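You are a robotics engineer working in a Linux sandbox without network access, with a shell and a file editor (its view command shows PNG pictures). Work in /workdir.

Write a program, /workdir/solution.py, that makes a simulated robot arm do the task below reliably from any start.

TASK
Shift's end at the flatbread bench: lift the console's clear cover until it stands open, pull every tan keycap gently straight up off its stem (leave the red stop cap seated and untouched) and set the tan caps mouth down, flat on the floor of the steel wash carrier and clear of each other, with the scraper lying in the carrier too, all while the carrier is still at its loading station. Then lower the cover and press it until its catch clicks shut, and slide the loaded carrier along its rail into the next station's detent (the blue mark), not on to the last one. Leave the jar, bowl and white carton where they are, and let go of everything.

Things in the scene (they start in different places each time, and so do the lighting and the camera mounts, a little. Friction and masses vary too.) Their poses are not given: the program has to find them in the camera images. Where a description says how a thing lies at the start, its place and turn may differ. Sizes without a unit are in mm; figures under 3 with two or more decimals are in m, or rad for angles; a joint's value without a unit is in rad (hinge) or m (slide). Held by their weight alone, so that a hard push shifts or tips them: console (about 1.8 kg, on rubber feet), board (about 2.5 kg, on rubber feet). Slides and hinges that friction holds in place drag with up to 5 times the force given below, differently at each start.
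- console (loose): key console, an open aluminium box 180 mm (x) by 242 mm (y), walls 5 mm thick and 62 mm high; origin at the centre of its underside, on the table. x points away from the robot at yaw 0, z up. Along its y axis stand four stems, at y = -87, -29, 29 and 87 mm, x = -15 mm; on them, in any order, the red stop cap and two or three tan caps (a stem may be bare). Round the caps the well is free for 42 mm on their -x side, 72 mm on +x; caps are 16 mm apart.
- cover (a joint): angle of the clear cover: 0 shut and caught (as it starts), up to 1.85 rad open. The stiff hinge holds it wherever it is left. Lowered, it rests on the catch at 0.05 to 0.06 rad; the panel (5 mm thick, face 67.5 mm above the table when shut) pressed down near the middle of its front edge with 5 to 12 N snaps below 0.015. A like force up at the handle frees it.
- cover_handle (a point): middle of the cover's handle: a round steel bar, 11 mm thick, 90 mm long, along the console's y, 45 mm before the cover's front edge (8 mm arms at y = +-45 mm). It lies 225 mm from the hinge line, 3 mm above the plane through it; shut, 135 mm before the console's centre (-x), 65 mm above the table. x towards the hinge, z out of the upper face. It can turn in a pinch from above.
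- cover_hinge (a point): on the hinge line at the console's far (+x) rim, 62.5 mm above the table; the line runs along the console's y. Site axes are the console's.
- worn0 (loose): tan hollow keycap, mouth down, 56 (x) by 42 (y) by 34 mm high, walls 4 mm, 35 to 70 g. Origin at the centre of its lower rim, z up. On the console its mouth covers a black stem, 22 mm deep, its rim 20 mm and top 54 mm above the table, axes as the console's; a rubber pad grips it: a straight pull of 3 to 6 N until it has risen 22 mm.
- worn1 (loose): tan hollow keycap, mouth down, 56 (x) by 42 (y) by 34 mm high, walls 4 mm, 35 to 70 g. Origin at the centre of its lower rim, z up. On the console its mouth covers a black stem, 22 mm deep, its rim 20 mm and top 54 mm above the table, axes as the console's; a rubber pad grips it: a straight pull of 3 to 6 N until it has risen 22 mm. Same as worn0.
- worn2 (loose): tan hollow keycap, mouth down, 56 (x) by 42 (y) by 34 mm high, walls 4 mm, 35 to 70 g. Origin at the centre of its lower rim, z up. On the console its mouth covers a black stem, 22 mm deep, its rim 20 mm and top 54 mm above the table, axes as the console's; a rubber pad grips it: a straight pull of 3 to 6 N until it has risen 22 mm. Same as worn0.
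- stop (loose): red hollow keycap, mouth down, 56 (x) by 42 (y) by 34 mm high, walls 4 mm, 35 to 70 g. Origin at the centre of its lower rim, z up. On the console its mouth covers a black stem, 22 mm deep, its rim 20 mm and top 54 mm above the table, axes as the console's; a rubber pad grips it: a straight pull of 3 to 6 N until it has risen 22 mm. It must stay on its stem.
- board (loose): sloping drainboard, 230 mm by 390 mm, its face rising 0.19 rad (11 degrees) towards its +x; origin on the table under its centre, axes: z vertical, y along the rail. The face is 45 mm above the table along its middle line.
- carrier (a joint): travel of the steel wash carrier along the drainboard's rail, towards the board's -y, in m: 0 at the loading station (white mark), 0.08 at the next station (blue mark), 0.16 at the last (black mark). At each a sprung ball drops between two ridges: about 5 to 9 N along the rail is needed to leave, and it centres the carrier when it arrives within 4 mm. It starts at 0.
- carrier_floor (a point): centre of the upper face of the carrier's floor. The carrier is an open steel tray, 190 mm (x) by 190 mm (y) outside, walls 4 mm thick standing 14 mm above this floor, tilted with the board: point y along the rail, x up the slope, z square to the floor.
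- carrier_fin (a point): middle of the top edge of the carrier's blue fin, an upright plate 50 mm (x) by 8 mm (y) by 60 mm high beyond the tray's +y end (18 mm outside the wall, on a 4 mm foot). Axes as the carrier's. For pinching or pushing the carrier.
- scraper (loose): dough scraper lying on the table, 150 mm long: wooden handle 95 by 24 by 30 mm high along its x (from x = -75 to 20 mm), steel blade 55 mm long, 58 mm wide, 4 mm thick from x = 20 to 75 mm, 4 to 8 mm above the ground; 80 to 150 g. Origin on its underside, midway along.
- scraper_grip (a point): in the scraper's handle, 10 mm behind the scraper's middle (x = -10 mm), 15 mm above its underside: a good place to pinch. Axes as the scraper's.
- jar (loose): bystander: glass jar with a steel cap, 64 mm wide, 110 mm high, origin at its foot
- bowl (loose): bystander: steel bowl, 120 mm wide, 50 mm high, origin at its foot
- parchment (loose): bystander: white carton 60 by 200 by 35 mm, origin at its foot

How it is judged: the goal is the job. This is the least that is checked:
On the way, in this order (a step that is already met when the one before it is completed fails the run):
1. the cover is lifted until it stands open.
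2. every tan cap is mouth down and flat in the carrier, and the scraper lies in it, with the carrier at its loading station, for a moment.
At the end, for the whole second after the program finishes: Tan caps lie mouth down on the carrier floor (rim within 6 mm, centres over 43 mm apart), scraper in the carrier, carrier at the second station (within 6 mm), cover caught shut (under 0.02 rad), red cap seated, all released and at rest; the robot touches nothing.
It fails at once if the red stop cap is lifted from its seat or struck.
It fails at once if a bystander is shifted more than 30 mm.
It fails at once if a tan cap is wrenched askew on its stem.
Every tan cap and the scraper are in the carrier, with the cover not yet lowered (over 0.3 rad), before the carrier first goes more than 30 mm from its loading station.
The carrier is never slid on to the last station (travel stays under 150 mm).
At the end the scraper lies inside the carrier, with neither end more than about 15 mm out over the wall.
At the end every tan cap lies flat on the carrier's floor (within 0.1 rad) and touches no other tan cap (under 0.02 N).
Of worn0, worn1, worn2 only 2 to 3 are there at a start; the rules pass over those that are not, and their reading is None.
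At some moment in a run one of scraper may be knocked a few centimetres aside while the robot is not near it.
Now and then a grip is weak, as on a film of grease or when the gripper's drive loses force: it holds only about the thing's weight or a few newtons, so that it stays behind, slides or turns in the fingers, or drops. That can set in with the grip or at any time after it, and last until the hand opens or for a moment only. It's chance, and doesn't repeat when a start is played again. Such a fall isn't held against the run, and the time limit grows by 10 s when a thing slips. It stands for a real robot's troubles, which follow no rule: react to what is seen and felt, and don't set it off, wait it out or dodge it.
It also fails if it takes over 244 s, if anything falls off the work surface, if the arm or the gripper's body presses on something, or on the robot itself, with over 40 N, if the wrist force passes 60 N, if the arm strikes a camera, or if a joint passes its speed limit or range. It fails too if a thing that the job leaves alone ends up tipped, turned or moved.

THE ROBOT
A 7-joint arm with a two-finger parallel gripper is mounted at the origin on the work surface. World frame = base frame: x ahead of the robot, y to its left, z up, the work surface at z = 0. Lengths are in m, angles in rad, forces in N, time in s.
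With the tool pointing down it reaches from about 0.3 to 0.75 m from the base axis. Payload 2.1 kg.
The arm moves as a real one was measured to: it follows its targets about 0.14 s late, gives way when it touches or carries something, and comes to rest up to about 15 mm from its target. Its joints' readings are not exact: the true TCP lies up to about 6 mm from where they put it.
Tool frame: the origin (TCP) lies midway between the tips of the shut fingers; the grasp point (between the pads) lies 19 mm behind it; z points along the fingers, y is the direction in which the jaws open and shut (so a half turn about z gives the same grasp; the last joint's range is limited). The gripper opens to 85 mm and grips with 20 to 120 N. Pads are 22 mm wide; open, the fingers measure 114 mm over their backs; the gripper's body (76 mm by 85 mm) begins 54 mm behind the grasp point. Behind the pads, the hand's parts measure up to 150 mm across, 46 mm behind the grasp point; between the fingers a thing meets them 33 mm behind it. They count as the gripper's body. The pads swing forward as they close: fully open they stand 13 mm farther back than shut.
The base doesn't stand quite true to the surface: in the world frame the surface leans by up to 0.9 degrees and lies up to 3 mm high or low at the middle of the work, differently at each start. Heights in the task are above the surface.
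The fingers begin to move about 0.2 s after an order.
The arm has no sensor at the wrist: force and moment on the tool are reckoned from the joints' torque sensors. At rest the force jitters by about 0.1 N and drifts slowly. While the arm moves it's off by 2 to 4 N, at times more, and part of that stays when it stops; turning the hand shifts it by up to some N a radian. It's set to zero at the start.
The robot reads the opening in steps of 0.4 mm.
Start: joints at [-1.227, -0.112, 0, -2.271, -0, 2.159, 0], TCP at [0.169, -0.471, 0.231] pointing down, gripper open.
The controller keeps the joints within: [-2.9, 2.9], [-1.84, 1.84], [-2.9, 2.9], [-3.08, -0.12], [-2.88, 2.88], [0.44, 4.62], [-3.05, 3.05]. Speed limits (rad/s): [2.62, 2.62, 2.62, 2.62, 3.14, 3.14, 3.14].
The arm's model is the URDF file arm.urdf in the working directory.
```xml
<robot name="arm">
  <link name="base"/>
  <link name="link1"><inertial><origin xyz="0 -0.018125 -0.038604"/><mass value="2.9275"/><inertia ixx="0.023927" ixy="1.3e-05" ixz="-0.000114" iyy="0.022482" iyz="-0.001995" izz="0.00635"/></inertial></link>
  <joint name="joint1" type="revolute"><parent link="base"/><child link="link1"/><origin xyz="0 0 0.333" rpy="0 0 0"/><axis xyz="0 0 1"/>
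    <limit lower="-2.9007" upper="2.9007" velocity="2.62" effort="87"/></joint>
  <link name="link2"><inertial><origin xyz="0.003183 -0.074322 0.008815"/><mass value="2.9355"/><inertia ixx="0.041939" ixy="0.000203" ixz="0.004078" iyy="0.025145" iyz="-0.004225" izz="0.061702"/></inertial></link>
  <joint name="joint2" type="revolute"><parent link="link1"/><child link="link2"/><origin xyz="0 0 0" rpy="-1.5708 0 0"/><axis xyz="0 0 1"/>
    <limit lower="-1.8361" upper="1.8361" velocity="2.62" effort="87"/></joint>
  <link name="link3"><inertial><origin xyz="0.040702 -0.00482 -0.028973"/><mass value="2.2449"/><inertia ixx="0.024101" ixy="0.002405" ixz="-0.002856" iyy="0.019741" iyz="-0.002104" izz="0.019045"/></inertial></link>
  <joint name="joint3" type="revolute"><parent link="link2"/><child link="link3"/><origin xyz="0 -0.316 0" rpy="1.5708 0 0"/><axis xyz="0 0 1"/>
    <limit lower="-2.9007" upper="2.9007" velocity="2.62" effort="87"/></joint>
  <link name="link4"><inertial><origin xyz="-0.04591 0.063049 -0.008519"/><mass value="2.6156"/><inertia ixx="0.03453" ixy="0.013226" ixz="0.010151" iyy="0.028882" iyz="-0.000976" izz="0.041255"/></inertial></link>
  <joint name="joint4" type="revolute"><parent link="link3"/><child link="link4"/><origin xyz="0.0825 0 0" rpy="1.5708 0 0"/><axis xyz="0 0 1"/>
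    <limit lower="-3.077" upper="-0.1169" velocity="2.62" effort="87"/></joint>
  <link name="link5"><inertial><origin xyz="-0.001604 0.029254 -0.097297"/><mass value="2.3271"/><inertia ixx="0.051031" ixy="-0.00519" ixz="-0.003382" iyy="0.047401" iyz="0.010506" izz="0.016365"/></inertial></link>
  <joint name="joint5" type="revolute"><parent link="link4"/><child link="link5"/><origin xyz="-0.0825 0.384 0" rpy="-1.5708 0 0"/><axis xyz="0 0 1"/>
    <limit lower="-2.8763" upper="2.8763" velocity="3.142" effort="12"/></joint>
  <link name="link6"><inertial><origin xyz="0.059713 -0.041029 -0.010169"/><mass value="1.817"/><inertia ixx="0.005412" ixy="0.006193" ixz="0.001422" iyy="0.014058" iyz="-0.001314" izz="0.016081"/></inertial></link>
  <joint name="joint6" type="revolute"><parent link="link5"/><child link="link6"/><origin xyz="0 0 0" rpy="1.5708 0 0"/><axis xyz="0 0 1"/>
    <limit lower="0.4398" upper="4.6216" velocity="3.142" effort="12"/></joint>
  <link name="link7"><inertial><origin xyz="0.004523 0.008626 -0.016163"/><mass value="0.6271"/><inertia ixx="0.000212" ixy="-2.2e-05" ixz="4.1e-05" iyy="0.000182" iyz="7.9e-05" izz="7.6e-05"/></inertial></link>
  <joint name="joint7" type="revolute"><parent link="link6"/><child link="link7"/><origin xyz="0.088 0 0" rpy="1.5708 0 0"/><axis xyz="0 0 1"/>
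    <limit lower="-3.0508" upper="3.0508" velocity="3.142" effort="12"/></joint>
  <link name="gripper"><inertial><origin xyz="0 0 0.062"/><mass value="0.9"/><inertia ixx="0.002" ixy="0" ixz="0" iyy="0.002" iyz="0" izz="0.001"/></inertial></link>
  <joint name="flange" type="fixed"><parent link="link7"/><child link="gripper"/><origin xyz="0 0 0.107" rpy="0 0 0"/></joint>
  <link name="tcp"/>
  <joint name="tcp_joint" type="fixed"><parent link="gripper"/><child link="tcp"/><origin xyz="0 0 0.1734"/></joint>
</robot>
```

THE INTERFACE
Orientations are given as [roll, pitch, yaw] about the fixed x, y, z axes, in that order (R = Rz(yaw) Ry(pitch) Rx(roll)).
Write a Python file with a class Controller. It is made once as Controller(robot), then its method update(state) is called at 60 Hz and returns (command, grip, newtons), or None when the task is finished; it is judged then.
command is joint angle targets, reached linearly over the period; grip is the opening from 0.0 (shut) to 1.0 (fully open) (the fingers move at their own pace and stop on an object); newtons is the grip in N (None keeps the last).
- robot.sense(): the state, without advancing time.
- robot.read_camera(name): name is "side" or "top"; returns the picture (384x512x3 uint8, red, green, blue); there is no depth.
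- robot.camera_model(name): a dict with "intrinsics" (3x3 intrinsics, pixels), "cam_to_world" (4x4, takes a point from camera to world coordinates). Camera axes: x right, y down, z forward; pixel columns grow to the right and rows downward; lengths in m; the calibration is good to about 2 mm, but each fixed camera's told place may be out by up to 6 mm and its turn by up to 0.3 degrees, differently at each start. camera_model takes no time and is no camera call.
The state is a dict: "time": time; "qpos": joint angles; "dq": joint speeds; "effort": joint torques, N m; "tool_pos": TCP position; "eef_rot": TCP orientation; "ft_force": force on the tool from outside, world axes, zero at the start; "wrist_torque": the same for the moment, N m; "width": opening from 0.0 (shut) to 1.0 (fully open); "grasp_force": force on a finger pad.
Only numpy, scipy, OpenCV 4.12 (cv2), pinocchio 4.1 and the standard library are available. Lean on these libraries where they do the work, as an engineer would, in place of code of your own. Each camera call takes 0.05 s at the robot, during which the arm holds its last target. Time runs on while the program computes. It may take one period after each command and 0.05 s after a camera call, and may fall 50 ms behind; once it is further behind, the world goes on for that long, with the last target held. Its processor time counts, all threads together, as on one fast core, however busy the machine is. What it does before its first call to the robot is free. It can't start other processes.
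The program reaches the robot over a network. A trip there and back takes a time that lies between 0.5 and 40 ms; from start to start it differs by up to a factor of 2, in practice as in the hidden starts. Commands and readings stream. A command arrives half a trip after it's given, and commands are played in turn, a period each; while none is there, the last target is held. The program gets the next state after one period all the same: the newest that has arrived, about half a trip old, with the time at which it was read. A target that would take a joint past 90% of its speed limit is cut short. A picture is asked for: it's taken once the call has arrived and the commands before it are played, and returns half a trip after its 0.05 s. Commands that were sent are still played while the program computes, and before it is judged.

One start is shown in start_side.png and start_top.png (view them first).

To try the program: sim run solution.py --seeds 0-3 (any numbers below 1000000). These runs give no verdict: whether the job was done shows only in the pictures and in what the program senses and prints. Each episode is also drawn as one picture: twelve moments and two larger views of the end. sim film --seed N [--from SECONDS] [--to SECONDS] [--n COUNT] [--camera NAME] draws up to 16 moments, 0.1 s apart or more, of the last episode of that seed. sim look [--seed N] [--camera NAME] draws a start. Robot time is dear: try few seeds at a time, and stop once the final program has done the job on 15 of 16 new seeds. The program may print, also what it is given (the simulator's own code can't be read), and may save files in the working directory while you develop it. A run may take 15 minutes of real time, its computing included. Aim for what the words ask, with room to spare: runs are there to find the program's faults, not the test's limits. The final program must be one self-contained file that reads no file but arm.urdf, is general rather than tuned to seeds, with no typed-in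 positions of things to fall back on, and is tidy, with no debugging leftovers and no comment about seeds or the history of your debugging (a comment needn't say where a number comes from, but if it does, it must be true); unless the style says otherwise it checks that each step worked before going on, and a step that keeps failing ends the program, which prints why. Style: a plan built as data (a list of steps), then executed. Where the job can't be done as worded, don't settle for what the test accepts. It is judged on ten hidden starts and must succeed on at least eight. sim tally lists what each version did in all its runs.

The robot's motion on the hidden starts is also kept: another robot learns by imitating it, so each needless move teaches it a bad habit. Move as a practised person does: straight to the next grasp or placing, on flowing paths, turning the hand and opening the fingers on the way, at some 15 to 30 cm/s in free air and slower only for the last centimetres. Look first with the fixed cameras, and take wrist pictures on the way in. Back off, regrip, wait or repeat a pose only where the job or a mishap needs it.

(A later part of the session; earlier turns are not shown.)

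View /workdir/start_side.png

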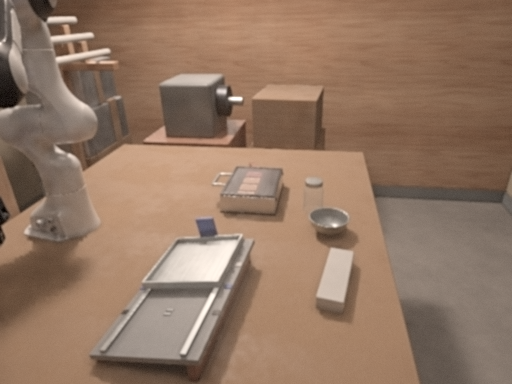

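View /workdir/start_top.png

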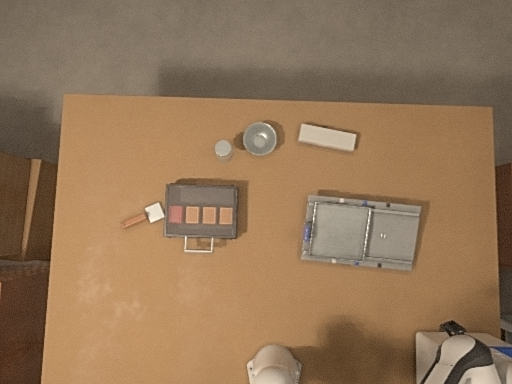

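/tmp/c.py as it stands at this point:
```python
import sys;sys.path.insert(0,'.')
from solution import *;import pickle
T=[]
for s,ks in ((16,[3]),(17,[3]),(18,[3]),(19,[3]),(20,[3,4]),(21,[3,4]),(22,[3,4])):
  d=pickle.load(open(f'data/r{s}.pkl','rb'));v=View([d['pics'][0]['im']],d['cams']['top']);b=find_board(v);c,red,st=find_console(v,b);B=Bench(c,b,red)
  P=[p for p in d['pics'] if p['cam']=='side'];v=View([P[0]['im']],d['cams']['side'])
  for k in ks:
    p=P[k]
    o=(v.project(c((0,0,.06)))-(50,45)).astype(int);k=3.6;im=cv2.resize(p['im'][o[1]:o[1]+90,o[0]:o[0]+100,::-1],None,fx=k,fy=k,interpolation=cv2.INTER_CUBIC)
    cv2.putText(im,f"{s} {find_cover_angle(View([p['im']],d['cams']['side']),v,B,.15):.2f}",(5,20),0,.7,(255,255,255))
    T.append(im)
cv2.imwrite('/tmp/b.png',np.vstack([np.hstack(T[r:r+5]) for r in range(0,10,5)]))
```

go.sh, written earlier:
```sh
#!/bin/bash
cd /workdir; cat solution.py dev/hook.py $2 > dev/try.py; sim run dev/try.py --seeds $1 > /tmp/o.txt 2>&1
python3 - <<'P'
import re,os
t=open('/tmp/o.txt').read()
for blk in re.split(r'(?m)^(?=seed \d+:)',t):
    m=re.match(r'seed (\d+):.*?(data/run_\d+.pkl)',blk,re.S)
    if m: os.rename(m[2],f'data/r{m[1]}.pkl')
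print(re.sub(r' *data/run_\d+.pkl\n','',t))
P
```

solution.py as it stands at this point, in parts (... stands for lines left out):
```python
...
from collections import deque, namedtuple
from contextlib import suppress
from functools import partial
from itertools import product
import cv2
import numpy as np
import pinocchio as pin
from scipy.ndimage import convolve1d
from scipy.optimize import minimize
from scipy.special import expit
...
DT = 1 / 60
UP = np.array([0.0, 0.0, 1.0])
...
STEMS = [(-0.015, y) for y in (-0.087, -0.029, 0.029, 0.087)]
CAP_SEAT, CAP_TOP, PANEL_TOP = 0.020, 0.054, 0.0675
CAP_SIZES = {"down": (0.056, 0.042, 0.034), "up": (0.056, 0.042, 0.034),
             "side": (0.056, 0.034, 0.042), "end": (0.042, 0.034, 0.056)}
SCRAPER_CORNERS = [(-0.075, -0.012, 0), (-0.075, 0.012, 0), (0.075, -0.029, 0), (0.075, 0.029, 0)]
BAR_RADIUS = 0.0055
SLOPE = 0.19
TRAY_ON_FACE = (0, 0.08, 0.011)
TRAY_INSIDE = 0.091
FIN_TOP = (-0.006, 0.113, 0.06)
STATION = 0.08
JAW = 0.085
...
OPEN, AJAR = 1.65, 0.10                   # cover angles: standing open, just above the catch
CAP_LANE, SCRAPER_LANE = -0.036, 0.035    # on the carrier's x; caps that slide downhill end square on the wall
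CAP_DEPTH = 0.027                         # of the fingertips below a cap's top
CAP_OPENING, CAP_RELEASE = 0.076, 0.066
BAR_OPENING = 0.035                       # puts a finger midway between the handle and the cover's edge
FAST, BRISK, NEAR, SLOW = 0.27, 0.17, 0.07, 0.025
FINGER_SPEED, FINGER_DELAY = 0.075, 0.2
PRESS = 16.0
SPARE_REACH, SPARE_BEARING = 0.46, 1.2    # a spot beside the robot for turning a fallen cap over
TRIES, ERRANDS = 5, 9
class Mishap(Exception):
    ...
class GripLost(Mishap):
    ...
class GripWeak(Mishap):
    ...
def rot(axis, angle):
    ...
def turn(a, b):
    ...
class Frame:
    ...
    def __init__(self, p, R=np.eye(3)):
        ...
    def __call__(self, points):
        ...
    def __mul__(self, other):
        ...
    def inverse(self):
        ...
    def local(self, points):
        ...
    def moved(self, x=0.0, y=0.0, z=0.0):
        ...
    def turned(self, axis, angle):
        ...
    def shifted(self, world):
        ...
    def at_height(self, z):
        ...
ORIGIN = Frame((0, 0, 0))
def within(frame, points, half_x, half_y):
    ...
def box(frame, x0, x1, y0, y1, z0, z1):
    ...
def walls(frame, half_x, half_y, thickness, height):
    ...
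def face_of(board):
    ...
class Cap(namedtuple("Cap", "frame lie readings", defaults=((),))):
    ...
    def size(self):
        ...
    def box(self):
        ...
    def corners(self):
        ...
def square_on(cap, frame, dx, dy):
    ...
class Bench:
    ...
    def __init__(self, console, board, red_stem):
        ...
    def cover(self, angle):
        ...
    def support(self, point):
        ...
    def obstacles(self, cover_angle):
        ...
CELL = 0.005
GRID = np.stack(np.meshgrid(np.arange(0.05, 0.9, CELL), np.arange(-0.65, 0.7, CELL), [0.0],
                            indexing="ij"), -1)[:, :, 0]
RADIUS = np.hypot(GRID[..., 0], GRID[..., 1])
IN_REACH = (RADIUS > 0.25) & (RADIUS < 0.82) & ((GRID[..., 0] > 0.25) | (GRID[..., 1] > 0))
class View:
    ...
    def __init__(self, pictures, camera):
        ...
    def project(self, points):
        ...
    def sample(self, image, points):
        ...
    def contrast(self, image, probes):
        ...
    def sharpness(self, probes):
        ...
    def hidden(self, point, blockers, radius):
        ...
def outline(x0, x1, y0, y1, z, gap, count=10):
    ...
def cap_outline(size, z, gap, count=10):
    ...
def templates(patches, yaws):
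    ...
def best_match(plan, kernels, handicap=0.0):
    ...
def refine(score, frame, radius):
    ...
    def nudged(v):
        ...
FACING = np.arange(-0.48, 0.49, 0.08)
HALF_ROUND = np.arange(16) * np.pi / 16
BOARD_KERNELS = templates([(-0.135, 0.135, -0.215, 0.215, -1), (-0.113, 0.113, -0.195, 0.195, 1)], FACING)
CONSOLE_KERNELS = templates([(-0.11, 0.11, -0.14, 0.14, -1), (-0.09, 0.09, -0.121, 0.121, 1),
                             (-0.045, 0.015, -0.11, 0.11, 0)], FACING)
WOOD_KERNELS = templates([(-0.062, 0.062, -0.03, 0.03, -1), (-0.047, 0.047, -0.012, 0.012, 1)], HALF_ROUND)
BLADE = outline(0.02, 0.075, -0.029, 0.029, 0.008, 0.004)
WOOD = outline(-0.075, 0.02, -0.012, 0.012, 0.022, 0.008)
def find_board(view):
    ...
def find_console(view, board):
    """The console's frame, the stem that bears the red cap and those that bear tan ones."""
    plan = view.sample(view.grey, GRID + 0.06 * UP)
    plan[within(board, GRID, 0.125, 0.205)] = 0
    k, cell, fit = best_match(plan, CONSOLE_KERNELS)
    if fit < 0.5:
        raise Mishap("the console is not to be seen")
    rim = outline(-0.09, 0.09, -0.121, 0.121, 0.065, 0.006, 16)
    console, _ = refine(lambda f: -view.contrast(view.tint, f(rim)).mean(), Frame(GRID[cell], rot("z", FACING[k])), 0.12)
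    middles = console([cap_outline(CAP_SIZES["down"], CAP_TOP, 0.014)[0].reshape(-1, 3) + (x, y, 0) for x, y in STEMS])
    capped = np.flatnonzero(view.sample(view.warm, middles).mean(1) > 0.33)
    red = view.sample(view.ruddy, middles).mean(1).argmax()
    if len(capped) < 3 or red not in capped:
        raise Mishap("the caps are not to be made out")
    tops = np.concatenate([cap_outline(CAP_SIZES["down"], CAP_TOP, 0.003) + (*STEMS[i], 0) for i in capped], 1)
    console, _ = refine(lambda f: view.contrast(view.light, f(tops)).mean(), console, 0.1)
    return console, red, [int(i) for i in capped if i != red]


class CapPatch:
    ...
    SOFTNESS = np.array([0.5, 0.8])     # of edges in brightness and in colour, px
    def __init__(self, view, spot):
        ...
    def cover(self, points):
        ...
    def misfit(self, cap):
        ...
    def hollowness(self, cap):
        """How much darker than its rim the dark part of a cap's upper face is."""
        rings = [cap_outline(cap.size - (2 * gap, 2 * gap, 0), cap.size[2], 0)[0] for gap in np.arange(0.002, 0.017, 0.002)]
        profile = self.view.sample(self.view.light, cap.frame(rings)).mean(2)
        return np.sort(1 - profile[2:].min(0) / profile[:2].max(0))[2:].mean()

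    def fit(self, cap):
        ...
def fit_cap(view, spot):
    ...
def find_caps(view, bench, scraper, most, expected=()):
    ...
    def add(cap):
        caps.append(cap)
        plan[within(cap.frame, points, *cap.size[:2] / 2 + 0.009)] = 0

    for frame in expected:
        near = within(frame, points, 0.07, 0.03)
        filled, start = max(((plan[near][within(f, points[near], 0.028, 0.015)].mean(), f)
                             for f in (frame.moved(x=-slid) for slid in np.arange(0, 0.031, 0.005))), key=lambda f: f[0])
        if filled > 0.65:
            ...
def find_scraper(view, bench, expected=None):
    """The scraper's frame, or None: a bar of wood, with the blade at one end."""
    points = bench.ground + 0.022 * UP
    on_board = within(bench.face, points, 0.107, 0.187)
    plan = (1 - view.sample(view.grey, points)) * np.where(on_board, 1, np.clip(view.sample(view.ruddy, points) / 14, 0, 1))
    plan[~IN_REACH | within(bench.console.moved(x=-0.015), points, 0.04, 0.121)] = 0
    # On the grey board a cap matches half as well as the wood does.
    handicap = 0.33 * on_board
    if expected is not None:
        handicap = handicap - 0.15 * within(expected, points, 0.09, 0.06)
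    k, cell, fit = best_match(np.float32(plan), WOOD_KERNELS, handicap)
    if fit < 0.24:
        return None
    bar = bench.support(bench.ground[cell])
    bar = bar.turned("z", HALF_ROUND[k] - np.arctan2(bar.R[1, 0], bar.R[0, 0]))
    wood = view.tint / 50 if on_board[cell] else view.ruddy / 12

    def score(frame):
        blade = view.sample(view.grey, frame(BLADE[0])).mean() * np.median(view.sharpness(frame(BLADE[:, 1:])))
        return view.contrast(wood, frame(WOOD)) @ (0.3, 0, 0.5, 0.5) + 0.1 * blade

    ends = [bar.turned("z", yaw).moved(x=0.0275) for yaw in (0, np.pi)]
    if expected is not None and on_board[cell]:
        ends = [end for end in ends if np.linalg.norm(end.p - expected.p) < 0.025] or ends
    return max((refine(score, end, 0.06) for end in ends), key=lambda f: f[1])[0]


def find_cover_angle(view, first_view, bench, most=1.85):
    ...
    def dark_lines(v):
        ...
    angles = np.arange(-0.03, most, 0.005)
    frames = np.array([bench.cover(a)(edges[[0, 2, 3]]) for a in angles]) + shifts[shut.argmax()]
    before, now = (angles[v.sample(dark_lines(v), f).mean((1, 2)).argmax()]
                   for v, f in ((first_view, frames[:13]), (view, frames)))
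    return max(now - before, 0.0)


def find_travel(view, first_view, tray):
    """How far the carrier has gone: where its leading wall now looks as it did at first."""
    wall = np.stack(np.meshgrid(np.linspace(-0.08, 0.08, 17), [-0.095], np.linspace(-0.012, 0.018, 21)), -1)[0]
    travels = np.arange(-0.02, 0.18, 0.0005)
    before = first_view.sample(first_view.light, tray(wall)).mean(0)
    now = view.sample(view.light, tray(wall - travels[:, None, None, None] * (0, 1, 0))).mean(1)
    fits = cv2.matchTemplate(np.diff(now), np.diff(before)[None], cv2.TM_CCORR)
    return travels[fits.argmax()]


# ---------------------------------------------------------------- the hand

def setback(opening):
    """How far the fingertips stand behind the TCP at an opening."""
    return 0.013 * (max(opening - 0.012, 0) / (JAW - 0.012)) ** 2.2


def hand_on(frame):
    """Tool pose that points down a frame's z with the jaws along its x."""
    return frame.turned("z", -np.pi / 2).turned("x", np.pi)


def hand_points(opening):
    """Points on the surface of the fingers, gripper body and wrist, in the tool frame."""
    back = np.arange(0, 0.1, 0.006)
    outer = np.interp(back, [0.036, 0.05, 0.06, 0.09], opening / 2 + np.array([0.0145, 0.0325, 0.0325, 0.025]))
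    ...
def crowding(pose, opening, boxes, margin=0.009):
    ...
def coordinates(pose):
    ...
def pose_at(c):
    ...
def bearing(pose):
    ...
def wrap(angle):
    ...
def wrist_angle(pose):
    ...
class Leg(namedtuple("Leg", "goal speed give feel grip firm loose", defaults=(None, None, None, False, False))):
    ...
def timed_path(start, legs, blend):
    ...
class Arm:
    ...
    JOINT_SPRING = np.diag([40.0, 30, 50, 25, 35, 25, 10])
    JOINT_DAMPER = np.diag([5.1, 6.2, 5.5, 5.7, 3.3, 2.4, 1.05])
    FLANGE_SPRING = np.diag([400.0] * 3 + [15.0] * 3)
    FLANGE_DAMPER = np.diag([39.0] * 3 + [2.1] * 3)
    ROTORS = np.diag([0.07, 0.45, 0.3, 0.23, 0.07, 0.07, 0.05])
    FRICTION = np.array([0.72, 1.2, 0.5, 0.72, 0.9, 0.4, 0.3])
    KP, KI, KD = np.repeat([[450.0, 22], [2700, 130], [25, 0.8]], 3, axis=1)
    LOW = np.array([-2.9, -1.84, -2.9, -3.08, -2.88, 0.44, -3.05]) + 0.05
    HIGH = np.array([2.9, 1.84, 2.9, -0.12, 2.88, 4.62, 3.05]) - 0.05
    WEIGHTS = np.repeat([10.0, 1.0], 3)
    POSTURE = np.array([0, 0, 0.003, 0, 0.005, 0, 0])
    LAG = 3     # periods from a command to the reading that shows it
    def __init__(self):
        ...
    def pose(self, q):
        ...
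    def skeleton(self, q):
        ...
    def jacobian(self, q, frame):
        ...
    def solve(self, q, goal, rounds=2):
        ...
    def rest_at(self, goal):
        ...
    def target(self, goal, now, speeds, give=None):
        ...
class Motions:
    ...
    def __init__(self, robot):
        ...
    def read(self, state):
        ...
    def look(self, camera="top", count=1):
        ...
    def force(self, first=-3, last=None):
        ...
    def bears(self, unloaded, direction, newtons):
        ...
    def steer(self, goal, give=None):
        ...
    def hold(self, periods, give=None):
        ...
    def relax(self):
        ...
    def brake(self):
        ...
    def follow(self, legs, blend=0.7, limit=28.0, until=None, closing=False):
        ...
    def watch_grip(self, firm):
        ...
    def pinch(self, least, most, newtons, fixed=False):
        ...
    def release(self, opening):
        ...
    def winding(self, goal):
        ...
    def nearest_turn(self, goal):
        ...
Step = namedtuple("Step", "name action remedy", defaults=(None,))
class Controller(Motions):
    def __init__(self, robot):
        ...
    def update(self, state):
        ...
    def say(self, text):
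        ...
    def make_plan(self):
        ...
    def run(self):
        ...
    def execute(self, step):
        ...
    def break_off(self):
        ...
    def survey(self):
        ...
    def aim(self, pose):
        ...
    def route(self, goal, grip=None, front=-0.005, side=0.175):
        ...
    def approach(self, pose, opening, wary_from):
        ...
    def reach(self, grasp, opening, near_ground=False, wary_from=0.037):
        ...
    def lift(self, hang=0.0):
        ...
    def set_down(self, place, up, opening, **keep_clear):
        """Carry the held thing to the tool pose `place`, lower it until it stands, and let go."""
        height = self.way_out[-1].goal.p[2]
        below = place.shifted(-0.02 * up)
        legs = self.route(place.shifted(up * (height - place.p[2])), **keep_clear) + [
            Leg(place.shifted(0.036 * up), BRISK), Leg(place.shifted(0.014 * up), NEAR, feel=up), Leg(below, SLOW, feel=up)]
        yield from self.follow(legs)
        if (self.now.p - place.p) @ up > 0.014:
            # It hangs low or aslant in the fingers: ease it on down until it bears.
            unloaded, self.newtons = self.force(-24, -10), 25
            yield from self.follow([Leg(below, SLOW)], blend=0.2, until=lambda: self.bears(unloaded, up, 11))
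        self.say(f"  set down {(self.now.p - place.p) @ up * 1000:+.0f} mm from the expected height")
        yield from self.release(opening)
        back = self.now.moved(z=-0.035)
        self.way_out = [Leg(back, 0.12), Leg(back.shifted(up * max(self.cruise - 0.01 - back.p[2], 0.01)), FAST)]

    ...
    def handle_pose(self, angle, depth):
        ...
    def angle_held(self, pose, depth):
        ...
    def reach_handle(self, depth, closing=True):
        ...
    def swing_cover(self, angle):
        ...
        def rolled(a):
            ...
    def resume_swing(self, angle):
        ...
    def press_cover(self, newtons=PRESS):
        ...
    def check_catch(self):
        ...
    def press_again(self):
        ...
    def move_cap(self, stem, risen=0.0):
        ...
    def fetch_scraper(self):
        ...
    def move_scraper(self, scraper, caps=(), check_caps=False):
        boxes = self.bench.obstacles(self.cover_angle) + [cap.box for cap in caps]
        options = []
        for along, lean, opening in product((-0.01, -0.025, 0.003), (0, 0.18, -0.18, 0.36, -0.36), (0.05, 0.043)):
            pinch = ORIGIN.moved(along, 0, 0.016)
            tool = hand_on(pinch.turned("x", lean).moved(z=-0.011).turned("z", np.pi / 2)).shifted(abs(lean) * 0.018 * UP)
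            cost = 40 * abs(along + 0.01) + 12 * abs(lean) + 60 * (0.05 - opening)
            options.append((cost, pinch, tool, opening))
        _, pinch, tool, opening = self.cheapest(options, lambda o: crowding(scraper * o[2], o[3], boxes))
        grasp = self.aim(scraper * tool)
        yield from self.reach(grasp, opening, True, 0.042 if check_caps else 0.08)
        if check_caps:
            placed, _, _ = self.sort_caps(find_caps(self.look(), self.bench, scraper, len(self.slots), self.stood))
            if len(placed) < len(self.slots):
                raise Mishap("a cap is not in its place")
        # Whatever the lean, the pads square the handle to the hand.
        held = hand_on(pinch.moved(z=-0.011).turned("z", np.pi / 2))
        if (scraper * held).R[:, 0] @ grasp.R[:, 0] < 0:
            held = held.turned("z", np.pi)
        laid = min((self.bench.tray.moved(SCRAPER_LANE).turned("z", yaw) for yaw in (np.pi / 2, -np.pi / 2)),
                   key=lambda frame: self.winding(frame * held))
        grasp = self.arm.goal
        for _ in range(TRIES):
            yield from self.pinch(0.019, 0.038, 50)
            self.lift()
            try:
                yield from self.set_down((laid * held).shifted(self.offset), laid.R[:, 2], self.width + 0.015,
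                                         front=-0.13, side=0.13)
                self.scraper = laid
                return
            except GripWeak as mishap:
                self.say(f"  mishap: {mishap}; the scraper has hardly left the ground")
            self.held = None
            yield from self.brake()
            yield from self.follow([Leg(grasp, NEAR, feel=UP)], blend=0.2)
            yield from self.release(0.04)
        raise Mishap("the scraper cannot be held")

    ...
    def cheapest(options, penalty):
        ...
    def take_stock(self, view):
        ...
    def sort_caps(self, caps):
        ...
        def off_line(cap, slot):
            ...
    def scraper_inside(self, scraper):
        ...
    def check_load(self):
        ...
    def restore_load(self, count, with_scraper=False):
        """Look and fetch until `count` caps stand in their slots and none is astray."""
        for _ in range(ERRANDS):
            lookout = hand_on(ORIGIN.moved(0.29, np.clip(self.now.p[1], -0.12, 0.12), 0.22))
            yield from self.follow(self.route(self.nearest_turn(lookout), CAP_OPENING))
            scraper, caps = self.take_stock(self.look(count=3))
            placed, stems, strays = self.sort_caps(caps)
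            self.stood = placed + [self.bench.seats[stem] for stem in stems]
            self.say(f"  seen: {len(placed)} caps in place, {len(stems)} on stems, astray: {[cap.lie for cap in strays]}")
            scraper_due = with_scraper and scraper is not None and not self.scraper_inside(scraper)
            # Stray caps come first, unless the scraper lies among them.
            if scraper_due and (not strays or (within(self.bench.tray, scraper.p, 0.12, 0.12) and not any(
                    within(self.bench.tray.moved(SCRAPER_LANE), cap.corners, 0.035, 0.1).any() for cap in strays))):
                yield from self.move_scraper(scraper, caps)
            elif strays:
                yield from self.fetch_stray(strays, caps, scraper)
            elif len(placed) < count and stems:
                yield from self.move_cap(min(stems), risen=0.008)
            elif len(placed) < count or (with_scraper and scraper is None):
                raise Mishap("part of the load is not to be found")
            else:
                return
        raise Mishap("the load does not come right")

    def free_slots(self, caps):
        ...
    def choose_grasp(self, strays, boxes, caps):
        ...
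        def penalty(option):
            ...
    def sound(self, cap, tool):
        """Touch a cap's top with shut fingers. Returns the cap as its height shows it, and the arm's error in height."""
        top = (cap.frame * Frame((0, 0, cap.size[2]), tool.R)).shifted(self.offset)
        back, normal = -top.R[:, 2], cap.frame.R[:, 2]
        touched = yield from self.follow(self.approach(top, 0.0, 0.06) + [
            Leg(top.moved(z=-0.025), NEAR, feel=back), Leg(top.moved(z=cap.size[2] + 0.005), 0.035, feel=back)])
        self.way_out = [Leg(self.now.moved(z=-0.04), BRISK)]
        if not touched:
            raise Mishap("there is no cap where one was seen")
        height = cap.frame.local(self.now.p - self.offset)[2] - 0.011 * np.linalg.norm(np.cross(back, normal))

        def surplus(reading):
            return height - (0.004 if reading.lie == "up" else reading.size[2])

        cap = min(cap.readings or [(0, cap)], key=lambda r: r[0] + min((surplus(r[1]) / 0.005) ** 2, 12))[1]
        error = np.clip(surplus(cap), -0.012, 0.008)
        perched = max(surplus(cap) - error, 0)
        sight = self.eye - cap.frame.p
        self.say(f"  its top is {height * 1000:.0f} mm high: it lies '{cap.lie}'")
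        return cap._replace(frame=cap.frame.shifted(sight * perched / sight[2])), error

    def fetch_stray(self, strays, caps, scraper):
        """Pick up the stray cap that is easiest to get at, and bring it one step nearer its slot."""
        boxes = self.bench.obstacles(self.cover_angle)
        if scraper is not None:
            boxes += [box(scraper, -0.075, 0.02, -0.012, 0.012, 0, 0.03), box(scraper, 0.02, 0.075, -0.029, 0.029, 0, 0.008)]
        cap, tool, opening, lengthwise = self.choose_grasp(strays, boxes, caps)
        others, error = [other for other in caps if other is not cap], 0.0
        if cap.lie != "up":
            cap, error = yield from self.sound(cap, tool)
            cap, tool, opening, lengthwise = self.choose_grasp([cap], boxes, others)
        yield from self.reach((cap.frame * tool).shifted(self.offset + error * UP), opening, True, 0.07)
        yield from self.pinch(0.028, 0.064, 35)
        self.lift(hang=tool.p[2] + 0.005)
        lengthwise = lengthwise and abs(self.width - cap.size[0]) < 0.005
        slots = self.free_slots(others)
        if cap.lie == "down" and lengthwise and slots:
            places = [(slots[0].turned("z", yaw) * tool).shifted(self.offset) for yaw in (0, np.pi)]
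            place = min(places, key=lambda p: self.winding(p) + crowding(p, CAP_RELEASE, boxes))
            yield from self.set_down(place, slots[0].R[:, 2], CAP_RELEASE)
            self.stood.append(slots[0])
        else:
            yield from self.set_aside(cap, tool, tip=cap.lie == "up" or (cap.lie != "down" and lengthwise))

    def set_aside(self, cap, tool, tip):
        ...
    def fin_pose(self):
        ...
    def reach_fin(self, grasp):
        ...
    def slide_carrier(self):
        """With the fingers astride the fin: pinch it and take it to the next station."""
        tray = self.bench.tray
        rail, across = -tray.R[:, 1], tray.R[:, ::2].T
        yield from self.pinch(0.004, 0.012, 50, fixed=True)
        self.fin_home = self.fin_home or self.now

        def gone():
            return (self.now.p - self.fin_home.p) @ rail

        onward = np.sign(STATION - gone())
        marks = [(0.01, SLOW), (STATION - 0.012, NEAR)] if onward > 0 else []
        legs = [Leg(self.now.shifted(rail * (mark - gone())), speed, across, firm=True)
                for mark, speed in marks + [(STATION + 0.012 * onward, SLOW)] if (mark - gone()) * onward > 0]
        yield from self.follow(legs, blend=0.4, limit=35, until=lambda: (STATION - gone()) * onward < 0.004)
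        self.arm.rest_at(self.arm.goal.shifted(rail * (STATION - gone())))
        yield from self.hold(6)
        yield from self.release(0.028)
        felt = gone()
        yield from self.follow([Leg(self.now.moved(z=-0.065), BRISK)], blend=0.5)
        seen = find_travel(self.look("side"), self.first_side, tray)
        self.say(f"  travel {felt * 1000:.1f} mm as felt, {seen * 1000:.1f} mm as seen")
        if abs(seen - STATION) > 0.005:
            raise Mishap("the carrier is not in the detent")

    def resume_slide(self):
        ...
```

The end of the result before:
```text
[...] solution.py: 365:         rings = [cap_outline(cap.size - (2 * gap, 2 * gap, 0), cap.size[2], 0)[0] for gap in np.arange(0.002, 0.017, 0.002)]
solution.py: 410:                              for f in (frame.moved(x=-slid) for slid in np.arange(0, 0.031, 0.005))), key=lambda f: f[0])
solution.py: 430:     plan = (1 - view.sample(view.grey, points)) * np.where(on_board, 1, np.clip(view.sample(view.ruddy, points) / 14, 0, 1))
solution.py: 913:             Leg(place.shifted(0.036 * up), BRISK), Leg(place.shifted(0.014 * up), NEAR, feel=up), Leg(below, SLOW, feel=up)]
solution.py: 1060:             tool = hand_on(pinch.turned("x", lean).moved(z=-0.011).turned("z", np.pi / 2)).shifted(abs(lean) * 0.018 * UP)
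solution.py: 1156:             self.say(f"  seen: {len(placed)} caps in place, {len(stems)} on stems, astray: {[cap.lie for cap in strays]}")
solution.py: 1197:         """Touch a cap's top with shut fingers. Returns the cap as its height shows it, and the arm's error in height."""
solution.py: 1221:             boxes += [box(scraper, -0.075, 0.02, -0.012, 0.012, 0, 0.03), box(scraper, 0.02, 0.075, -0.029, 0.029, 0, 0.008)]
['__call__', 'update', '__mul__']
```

```bash
cd /workdir && python3 - <<'E'
s=open('solution.py').read()
def rep(a,b,n=1):
    global s
    assert s.count(a)==n,(s.count(a),a)
    s=s.replace(a,b)
rep('''    console, _ = refine(lambda f: -view.contrast(view.tint, f(rim)).mean(), Frame(GRID[cell], rot("z", FACING[k])), 0.12)
''','''    console = Frame(GRID[cell], rot("z", FACING[k]))
    console, _ = refine(lambda f: -view.contrast(view.tint, f(rim)).mean(), console, 0.12)
''')
rep('''        rings = [cap_outline(cap.size - (2 * gap, 2 * gap, 0), cap.size[2], 0)[0] for gap in np.arange(0.002, 0.017, 0.002)]
''','''        rings = [cap_outline(cap.size, cap.size[2], 0)[0] * (1 - 2 * gap / cap.size * (1, 1, 0))
                 for gap in np.arange(0.002, 0.017, 0.002)]
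''') if 0 else None
rep('''cap.size[2], 0)[0] for gap in np.arange(0.002, 0.017, 0.002)]''','''cap.size[2], 0)[0]
                 for gap in np.arange(0.002, 0.017, 0.002)]''')
rep('''        filled, start = max(((plan[near][within(f, points[near], 0.028, 0.015)].mean(), f)
                             for f in (frame.moved(x=-slid) for slid in np.arange(0, 0.031, 0.005))), key=lambda f: f[0])
''','''        spots = [frame.moved(x=-slid) for slid in np.arange(0, 0.031, 0.005)]
        filled, start = max(((plan[near][within(f, points[near], 0.028, 0.015)].mean(), f) for f in spots),
                            key=lambda f: f[0])
''')
rep('''    plan = (1 - view.sample(view.grey, points)) * np.where(on_board, 1, np.clip(view.sample(view.ruddy, points) / 14, 0, 1))
''','''    ruddy = np.clip(view.sample(view.ruddy, points) / 14, 0, 1)
    plan = (1 - view.sample(view.grey, points)) * np.where(on_board, 1, ruddy)
''')
rep('''Leg(place.shifted(0.014 * up), NEAR, feel=up), Leg(below, SLOW, feel=up)]''','''Leg(place.shifted(0.014 * up), NEAR, feel=up),
            Leg(below, SLOW, feel=up)]''')
rep('''            tool = hand_on(pinch.turned("x", lean).moved(z=-0.011).turned("z", np.pi / 2)).shifted(abs(lean) * 0.018 * UP)
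''','''            tool = hand_on(pinch.turned("x", lean).moved(z=-0.011).turned("z", np.pi / 2))
            tool = tool.shifted(abs(lean) * 0.018 * UP)
''')
rep('''f"  seen: {len(placed)} caps in place, {len(stems)} on stems, astray: {[cap.lie for cap in strays]}"''','''f"  seen: {len(placed)} caps in place, {len(stems)} on stems, {len(strays)} astray"''')
rep('''"""Touch a cap's top with shut fingers. Returns the cap as its height shows it, and the arm's error in height."""''','''"""Touch a cap's top with shut fingers. Returns the cap as its height shows it, and the arm's height error."""''')
rep('''0, 0.03), box(scraper, 0.02''','''0, 0.03),
                      box(scraper, 0.02''')
open('solution.py','w').write(s)
E
awk 'length>120{print FNR": "$0}' solution.py; cp solution.py dev/v2.py; sim run solution.py --seeds 100-103 | cut -c1-150 | grep -v -E 'move the|check the|lower the|open the|press the|slide the'
```

```text
seed 100: ran (59.72 s, 0.97 s of it while the program computed)
  peaks (forces smoothed over 0.04 s; joint_speed as a share of its limit): {'wrist_N': 22.64, 'joint_speed': 0.31}
  printed:
      14.7 s    set down +4 mm from the expected height
      22.1 s    set down +4 mm from the expected height
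      26.4 s    mishap: the grip went weak; the cap is still on its stem
      31.6 s    set down +8 mm from the expected height
      42.0 s    set down +3 mm from the expected height
      52.1 s    the panel stopped -3 mm from its shut height
      54.7 s    seen: the cover at 0.000 rad
      58.3 s    travel 80.6 mm as felt, 81.5 mm as seen
      58.3 s  the job is done
seed 101: ran (57.82 s, 1.01 s of it while the program computed)
  peaks (forces smoothed over 0.04 s; joint_speed as a share of its limit): {'wrist_N': 24.54, 'joint_speed': 0.5}
  printed:
      15.0 s    set down +7 mm from the expected height
      22.6 s    set down +8 mm from the expected height
      30.2 s    set down +8 mm from the expected height
      39.9 s    set down +10 mm from the expected height
      50.2 s    the panel stopped -8 mm from its shut height
      52.8 s    seen: the cover at 0.005 rad
      56.5 s    travel 80.5 mm as felt, 81.0 mm as seen
      56.5 s  the job is done
seed 102: ran (69.16 s, 1.0 s of it while the program computed)
  peaks (forces smoothed over 0.04 s; joint_speed as a share of its limit): {'wrist_N': 24.81, 'joint_speed': 0.51}
  printed:
      15.2 s    set down +2 mm from the expected height
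      22.8 s    set down +2 mm from the expected height
      30.3 s    set down +3 mm from the expected height
      40.2 s    set down -0 mm from the expected height
      50.5 s    the panel stopped -4 mm from its shut height
      53.2 s    seen: the cover at 0.005 rad
      56.9 s    travel 81.2 mm as felt, 122.0 mm as seen
      56.9 s    mishap: the carrier is not in the detent
      57.5 s    seen: the carrier at 122 mm
      60.1 s    mishap: the fingers shut to 0 mm
      60.7 s    seen: the carrier at 122 mm
      62.2 s    mishap: the fingers shut to 0 mm
      62.8 s    seen: the carrier at 122 mm
      64.3 s    mishap: the fingers shut to 0 mm
      64.9 s    seen: the carrier at 122 mm
      66.4 s    mishap: the fingers shut to 0 mm
seed 103: ran (51.28 s, 0.99 s of it while the program computed)
  peaks (forces smoothed over 0.04 s; joint_speed as a share of its limit): {'wrist_N': 23.28, 'joint_speed': 0.36}
  printed:
      15.0 s    set down +4 mm from the expected height
      22.6 s    set down +5 mm from the expected height
      33.2 s    set down +10 mm from the expected height
      43.4 s    the panel stopped -7 mm from its shut height
      46.2 s    seen: the cover at 0.000 rad
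      49.9 s    travel 81.0 mm as felt, 82.5 mm as seen
      49.9 s  the job is done
seed 100 drawn, picture: /workdir/pics/film_76_100.png
seed 101 drawn, picture: /workdir/pics/film_76_101.png
seed 102 drawn, picture: /workdir/pics/film_76_102.png
seed 103 drawn, picture: /workdir/pics/film_76_103.png
4 run
```

```bash
cd /workdir && dev/go.sh 102 | tail -14 | cut -c1-120; cat > /tmp/c.py <<'E'
import sys;sys.path.insert(0,'.')
from solution import *;import pickle
T=[]
for s in (102,30,31,33):
  d=pickle.load(open(f'data/r{s}.pkl','rb'));v=View([d['pics'][0]['im']],d['cams']['top']);b=find_board(v);c,red,st=find_console(v,b);B=Bench(c,b,red)
  P=[p for p in d['pics'] if p['cam']=='side'];v=View([P[0]['im']],d['cams']['side'])
  for p,tr in ((P[0],0),(P[3 if s==31 else 2],.08)):
    o=(v.project(B.tray((0,-.04,0)))-(110,110)).astype(int);k=2;im=cv2.resize(cv2.copyMakeBorder(p['im'],0,99,0,0,0)[o[1]:o[1]+220,o[0]:o[0]+220,::-1],None,fx=k,fy=k,interpolation=cv2.INTER_CUBIC)
    for q in v.project(B.tray([(x,-.095-tr,z) for x in (-.08,.08) for z in (-.012,.018)]+[(FIN_TOP[0]+x,FIN_TOP[1]-tr,.06) for x in (-.025,.025)])): cv2.circle(im,tuple((((q-o+.5)*k-.5)*16).astype(int)),24,(0,255,0),-1,cv2.LINE_AA,4)
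    T.append(im)
cv2.imwrite('/tmp/b.png',np.vstack([np.hstack(T[r::2]) for r in range(2)]))
E
python3 /tmp/c.py
```

View /tmp/b.png

```text
      56.8 s    travel 81.2 mm as felt, 121.5 mm as seen
      56.8 s    mishap: the carrier is not in the detent
      57.3 s    seen: the carrier at 122 mm
      60.0 s    mishap: the fingers shut to 0 mm
      60.6 s    seen: the carrier at 122 mm
      62.1 s    mishap: the fingers shut to 0 mm
      62.7 s    seen: the carrier at 122 mm
      64.2 s    mishap: the fingers shut to 0 mm
      64.8 s    seen: the carrier at 122 mm
      66.3 s    mishap: the fingers shut to 0 mm
      66.9 s  stopping: could not slide the carrier to the next station: the fingers shut to 0 mm
seed 102 drawn, picture: /workdir/pics/film_77_102.png
1 run
```

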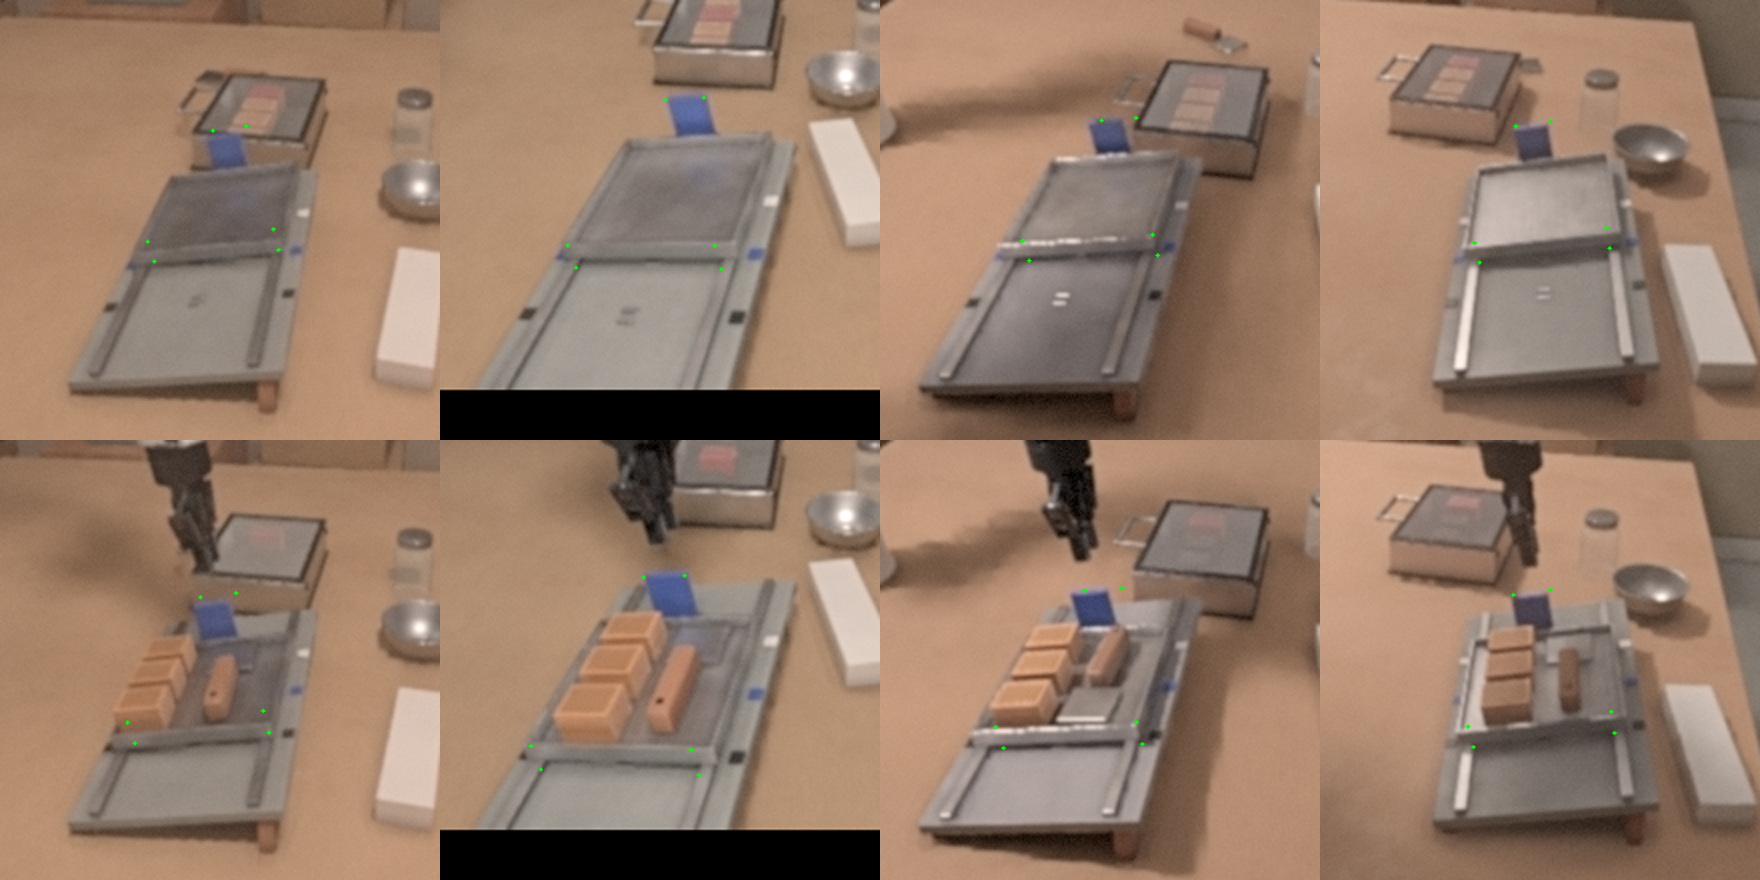

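```bash
cd /workdir && python3 - <<'E'
s=open('solution.py').read()
i=s.index("def find_travel(");j=s.index("# ---------------------------------------------------------------- the hand")
s=s[:i]+'''def find_travel(view, first_view, tray):
    """How far the carrier has gone: where its blue fin and its leading wall now look as they did at first."""
    def upright(half_x, y, z0, z1):
        return np.stack(np.meshgrid(np.linspace(-half_x, half_x, 21), [y], np.linspace(z0, z1, 31)), -1)[0]

    def fin(v, shifts):
        points = upright(0.045, FIN_TOP[1] - 0.004, 0.025, 0.085) + shifts
        return v.sample(np.clip(-v.warm - 0.1, 0, 0.25), tray(points)).reshape(len(shifts), -1)

    def wall(v, shifts):
        return np.diff(v.sample(v.light, tray(upright(0.08, -0.095, -0.025, 0.02) + shifts)).mean(1))

    travels = np.arange(-0.02, 0.18, 0.0005)
    shifts = travels[:, None, None, None] * (0, -1, 0)
    fin_fits, wall_fits = (cv2.matchTemplate(part(view, shifts), part(first_view, 0 * shifts[:1]), cv2.TM_CCOEFF_NORMED)
                           for part in (fin, wall))
    view.dbg = travels, fin_fits[:, 0], wall_fits[:, 0]
    return travels[(2 * fin_fits + wall_fits).argmax()]


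'''+s[j:]
open('solution.py','w').write(s)
E
cat > dev/tt.py <<'E'
import sys;sys.path.insert(0,'.')
from solution import *;import pickle,time
for s in [102,30,31,32,33,0,1,6,4,5]+list(range(16,23))+list(range(24,30)):
  d=pickle.load(open(f'data/r{s}.pkl','rb'));v=View([d['pics'][0]['im']],d['cams']['top']);b=find_board(v);c,red,st=find_console(v,b);B=Bench(c,b,red)
  P=[p for p in d['pics'] if p['cam']=='side'];v0=View([P[0]['im']],d['cams']['side']);o=[]
  for p in P[1:][-4:]:
    v=View([p['im']],d['cams']['side']);t0=time.process_time();a=find_travel(v,v0,B.tray);t0=time.process_time()-t0;t,f,w=v.dbg;c=2*f+w
    o.append(f"{a*1e3:5.1f}[fin {t[f.argmax()]*1e3:3.0f} {f.max():.2f} wall {t[w.argmax()]*1e3:3.0f} {w.max():.2f} m {c.max()-c[abs(t-a)>.01].max():.1f}]")
  print(s,' '.join(o),'%.3f'%t0)
E
python3 dev/tt.py
```

```text
102  82.5[fin  83 0.99 wall  83 0.98 m 1.2]  82.5[fin  74 0.34 wall  83 0.98 m 0.7]  82.5[fin  74 0.35 wall  83 0.98 m 0.7]  82.5[fin  73 0.33 wall  83 0.98 m 0.7] 0.061
30  -0.5[fin  -2 0.66 wall   0 0.99 m 1.2]  79.0[fin  79 0.96 wall  79 0.98 m 1.3] 0.057
31   0.0[fin  -1 0.98 wall   0 0.95 m 1.2]   0.5[fin   6 0.82 wall   1 0.94 m 1.0]  81.5[fin  76 0.95 wall  82 0.96 m 1.1] 0.111
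32   1.5[fin -20 0.00 wall   2 0.94 m 0.1]  81.5[fin  71 0.61 wall  83 0.94 m 0.4] 0.061
33   2.0[fin -20 0.00 wall   2 0.95 m 0.4]  82.0[fin -20 0.00 wall  82 0.96 m 0.3] 0.058
0  82.5[fin  80 0.98 wall  83 0.98 m 0.9] 0.057
1  81.5[fin  80 0.99 wall  82 0.94 m 1.0] 0.101
6  78.5[fin  78 0.92 wall  79 0.94 m 0.8] 0.066
4   0.5[fin   0 0.99 wall   1 0.99 m 1.1]   0.5[fin  -0 0.99 wall   1 0.99 m 1.1]   0.5[fin   8 0.57 wall  -0 0.99 m 1.0]  82.0[fin  81 0.98 wall  82 0.99 m 1.2] 0.055
5   1.5[fin   1 0.97 wall   2 0.95 m 0.7]   2.5[fin   1 0.98 wall   3 0.89 m 0.7]   1.5[fin  10 0.80 wall   1 0.96 m 0.5]  83.5[fin  81 0.98 wall  84 0.92 m 0.8] 0.058
16   0.0[fin   0 1.00 wall   0 1.00 m 1.5]  -0.5[fin  -4 0.65 wall   0 1.00 m 1.2]  54.0[fin  55 0.80 wall  54 0.99 m 1.3]  82.0[fin  81 0.97 wall  83 1.00 m 1.4] 0.055
17   0.0[fin   0 0.99 wall   0 1.00 m 1.1]   0.5[fin   8 0.83 wall  -0 0.99 m 0.8]  70.5[fin  78 0.74 wall  70 0.99 m 0.8]  81.5[fin  81 0.99 wall  82 0.99 m 1.2] 0.055
18   0.0[fin  -3 0.99 wall   1 0.95 m 0.7]   1.0[fin   6 0.79 wall   1 0.93 m 0.5]  58.5[fin  65 0.78 wall  58 0.96 m 0.5]  82.0[fin  84 0.97 wall  82 0.97 m 0.6] 0.086
19   0.0[fin   0 1.00 wall   0 0.99 m 1.1]   0.5[fin   6 0.82 wall   0 1.00 m 0.7]  66.0[fin  73 0.76 wall  66 0.99 m 0.6]  82.0[fin  80 0.98 wall  82 0.98 m 1.0] 0.057
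20   0.5[fin   2 0.83 wall   1 0.89 m 0.8]   1.5[fin   4 0.85 wall   1 0.88 m 0.8]  12.0[fin  18 0.85 wall  11 0.89 m 0.7]  82.0[fin  82 0.98 wall  82 0.88 m 1.0] 0.055
21   0.0[fin   0 1.00 wall   0 1.00 m 0.9]   0.0[fin   0 1.00 wall   0 1.00 m 0.9]  -0.5[fin -16 0.52 wall   0 1.00 m 0.7] 0.055
22   0.0[fin   0 1.00 wall   0 1.00 m 0.5]   2.5[fin  13 0.47 wall   1 1.00 m 0.2] 0.053
24   0.0[fin   0 1.00 wall   0 1.00 m 1.3]   0.0[fin   1 1.00 wall   0 1.00 m 1.4]   0.0[fin   1 1.00 wall   0 1.00 m 1.4]   0.0[fin   1 0.99 wall   0 1.00 m 1.4] 0.056
25   0.0[fin   1 1.00 wall   0 1.00 m 1.2]   0.0[fin   1 1.00 wall   0 1.00 m 1.2]   0.0[fin   1 1.00 wall   0 1.00 m 1.2]   0.0[fin   1 1.00 wall   0 1.00 m 1.2] 0.056
26   0.5[fin   1 1.00 wall   0 0.99 m 0.9]   0.5[fin   1 1.00 wall   1 0.99 m 0.9]   0.5[fin   1 0.99 wall   1 0.99 m 0.9]   0.5[fin   1 0.99 wall   1 0.99 m 0.9] 0.056
27   0.0[fin   0 1.00 wall   0 1.00 m 0.9]   0.0[fin   0 1.00 wall   0 1.00 m 0.9]   0.0[fin   0 1.00 wall   0 1.00 m 0.9]   0.0[fin   0 1.00 wall   0 1.00 m 0.9] 0.055
28   0.0[fin   0 1.00 wall   0 1.00 m 0.9]   0.0[fin   0 1.00 wall   0 1.00 m 0.9]   0.0[fin   0 1.00 wall   0 1.00 m 0.9]   0.0[fin   0 1.00 wall   0 1.00 m 0.9] 0.057
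29   0.0[fin   1 0.99 wall   0 1.00 m 0.9]   0.0[fin   1 0.99 wall   0 1.00 m 0.9]   0.0[fin   1 0.99 wall   0 1.00 m 0.9]   0.0[fin   1 0.99 wall   0 1.00 m 0.9] 0.058
```

```bash
cd /workdir && sed -i 's/np.clip(-v.warm - 0.1, 0, 0.25)/np.clip(0.1 - v.warm, 0, 0.3)/; s/(2 \* fin_fits + wall_fits)/(fin_fits + wall_fits)/' solution.py && sed -i 's/c=2\*f+w/c=f+w/' dev/tt.py && python3 dev/tt.py | head -17; python3 - <<'E'
s=open('/workdir/solution.py').read()
s=s.replace("    view.dbg = travels, fin_fits[:, 0], wall_fits[:, 0]\n","")
a="if abs(seen - STATION) > 0.005:";assert a in s
s=s.replace(a,"if abs(felt - STATION) > 0.004 or abs(seen - STATION) > 0.007:")
open('/workdir/solution.py','w').write(s)
E
grep -c dbg solution.py; awk 'length>120' solution.py
```

```text
102  82.5[fin  84 0.99 wall  83 0.98 m 1.0]  82.5[fin  79 0.47 wall  83 0.98 m 0.6]  82.5[fin  79 0.48 wall  83 0.98 m 0.6]  82.5[fin  79 0.47 wall  83 0.98 m 0.6] 0.055
30   0.0[fin  -4 0.82 wall   0 0.99 m 1.0]  79.0[fin  79 0.96 wall  79 0.98 m 1.1] 0.057
31   0.0[fin  -3 0.99 wall   0 0.95 m 1.1]   0.5[fin   2 0.89 wall   1 0.94 m 1.0]  81.5[fin  78 0.99 wall  82 0.96 m 1.0] 0.055
32   2.0[fin  13 0.66 wall   2 0.94 m 0.2]  82.5[fin  77 0.95 wall  83 0.94 m 0.6] 0.062
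33   1.5[fin  -2 0.35 wall   2 0.95 m 0.6]  82.0[fin  79 0.94 wall  82 0.96 m 0.7] 0.053
0  82.5[fin  83 0.97 wall  83 0.98 m 0.6] 0.058
1  82.0[fin  82 0.99 wall  82 0.94 m 0.8] 0.055
6  78.5[fin  80 0.93 wall  79 0.94 m 0.7] 0.058
4   0.5[fin   0 0.99 wall   1 0.99 m 1.0]   0.5[fin  -0 1.00 wall   1 0.99 m 1.0]   0.0[fin  16 0.77 wall  -0 0.99 m 0.9]  82.0[fin  83 0.98 wall  82 0.99 m 0.8] 0.052
5   2.0[fin  -0 0.98 wall   2 0.95 m 0.5]   2.5[fin   1 0.99 wall   3 0.89 m 0.4]   1.0[fin   5 0.92 wall   1 0.96 m 0.6]  83.5[fin  80 0.99 wall  84 0.92 m 0.6] 0.055
16   0.0[fin   0 1.00 wall   0 1.00 m 1.3]  -0.5[fin  -4 0.86 wall   0 1.00 m 1.2]  53.5[fin  54 0.90 wall  54 0.99 m 1.2]  82.5[fin  82 0.96 wall  83 1.00 m 1.2] 0.053
17   0.0[fin   1 1.00 wall   0 1.00 m 0.9]   0.0[fin   5 0.93 wall  -0 0.99 m 0.8]  70.0[fin  71 0.90 wall  70 0.99 m 1.0]  81.5[fin  81 0.98 wall  82 0.99 m 1.0] 0.055
18   0.0[fin  -1 0.99 wall   1 0.95 m 0.5]   0.5[fin   6 0.86 wall   1 0.93 m 0.5]  58.0[fin  67 0.83 wall  58 0.96 m 0.5]  82.0[fin  88 0.94 wall  82 0.97 m 0.5] 0.055
19   0.0[fin   0 1.00 wall   0 0.99 m 0.9]   0.0[fin   4 0.89 wall   0 1.00 m 0.8]  66.0[fin  70 0.84 wall  66 0.99 m 0.7]  82.0[fin  79 0.97 wall  82 0.98 m 0.7] 0.052
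20   0.5[fin  -1 0.95 wall   1 0.89 m 0.8]   1.0[fin   1 0.96 wall   1 0.88 m 0.8]  11.5[fin  15 0.95 wall  11 0.89 m 0.8]  82.0[fin  83 0.97 wall  82 0.88 m 0.9] 0.056
21   0.0[fin   0 1.00 wall   0 1.00 m 0.7]   0.0[fin   0 1.00 wall   0 1.00 m 0.7]   0.0[fin  -3 0.68 wall   0 1.00 m 0.7] 0.055
22   0.0[fin   0 1.00 wall   0 1.00 m 0.4]   0.5[fin  12 0.84 wall   1 1.00 m 0.3] 0.056
0
```

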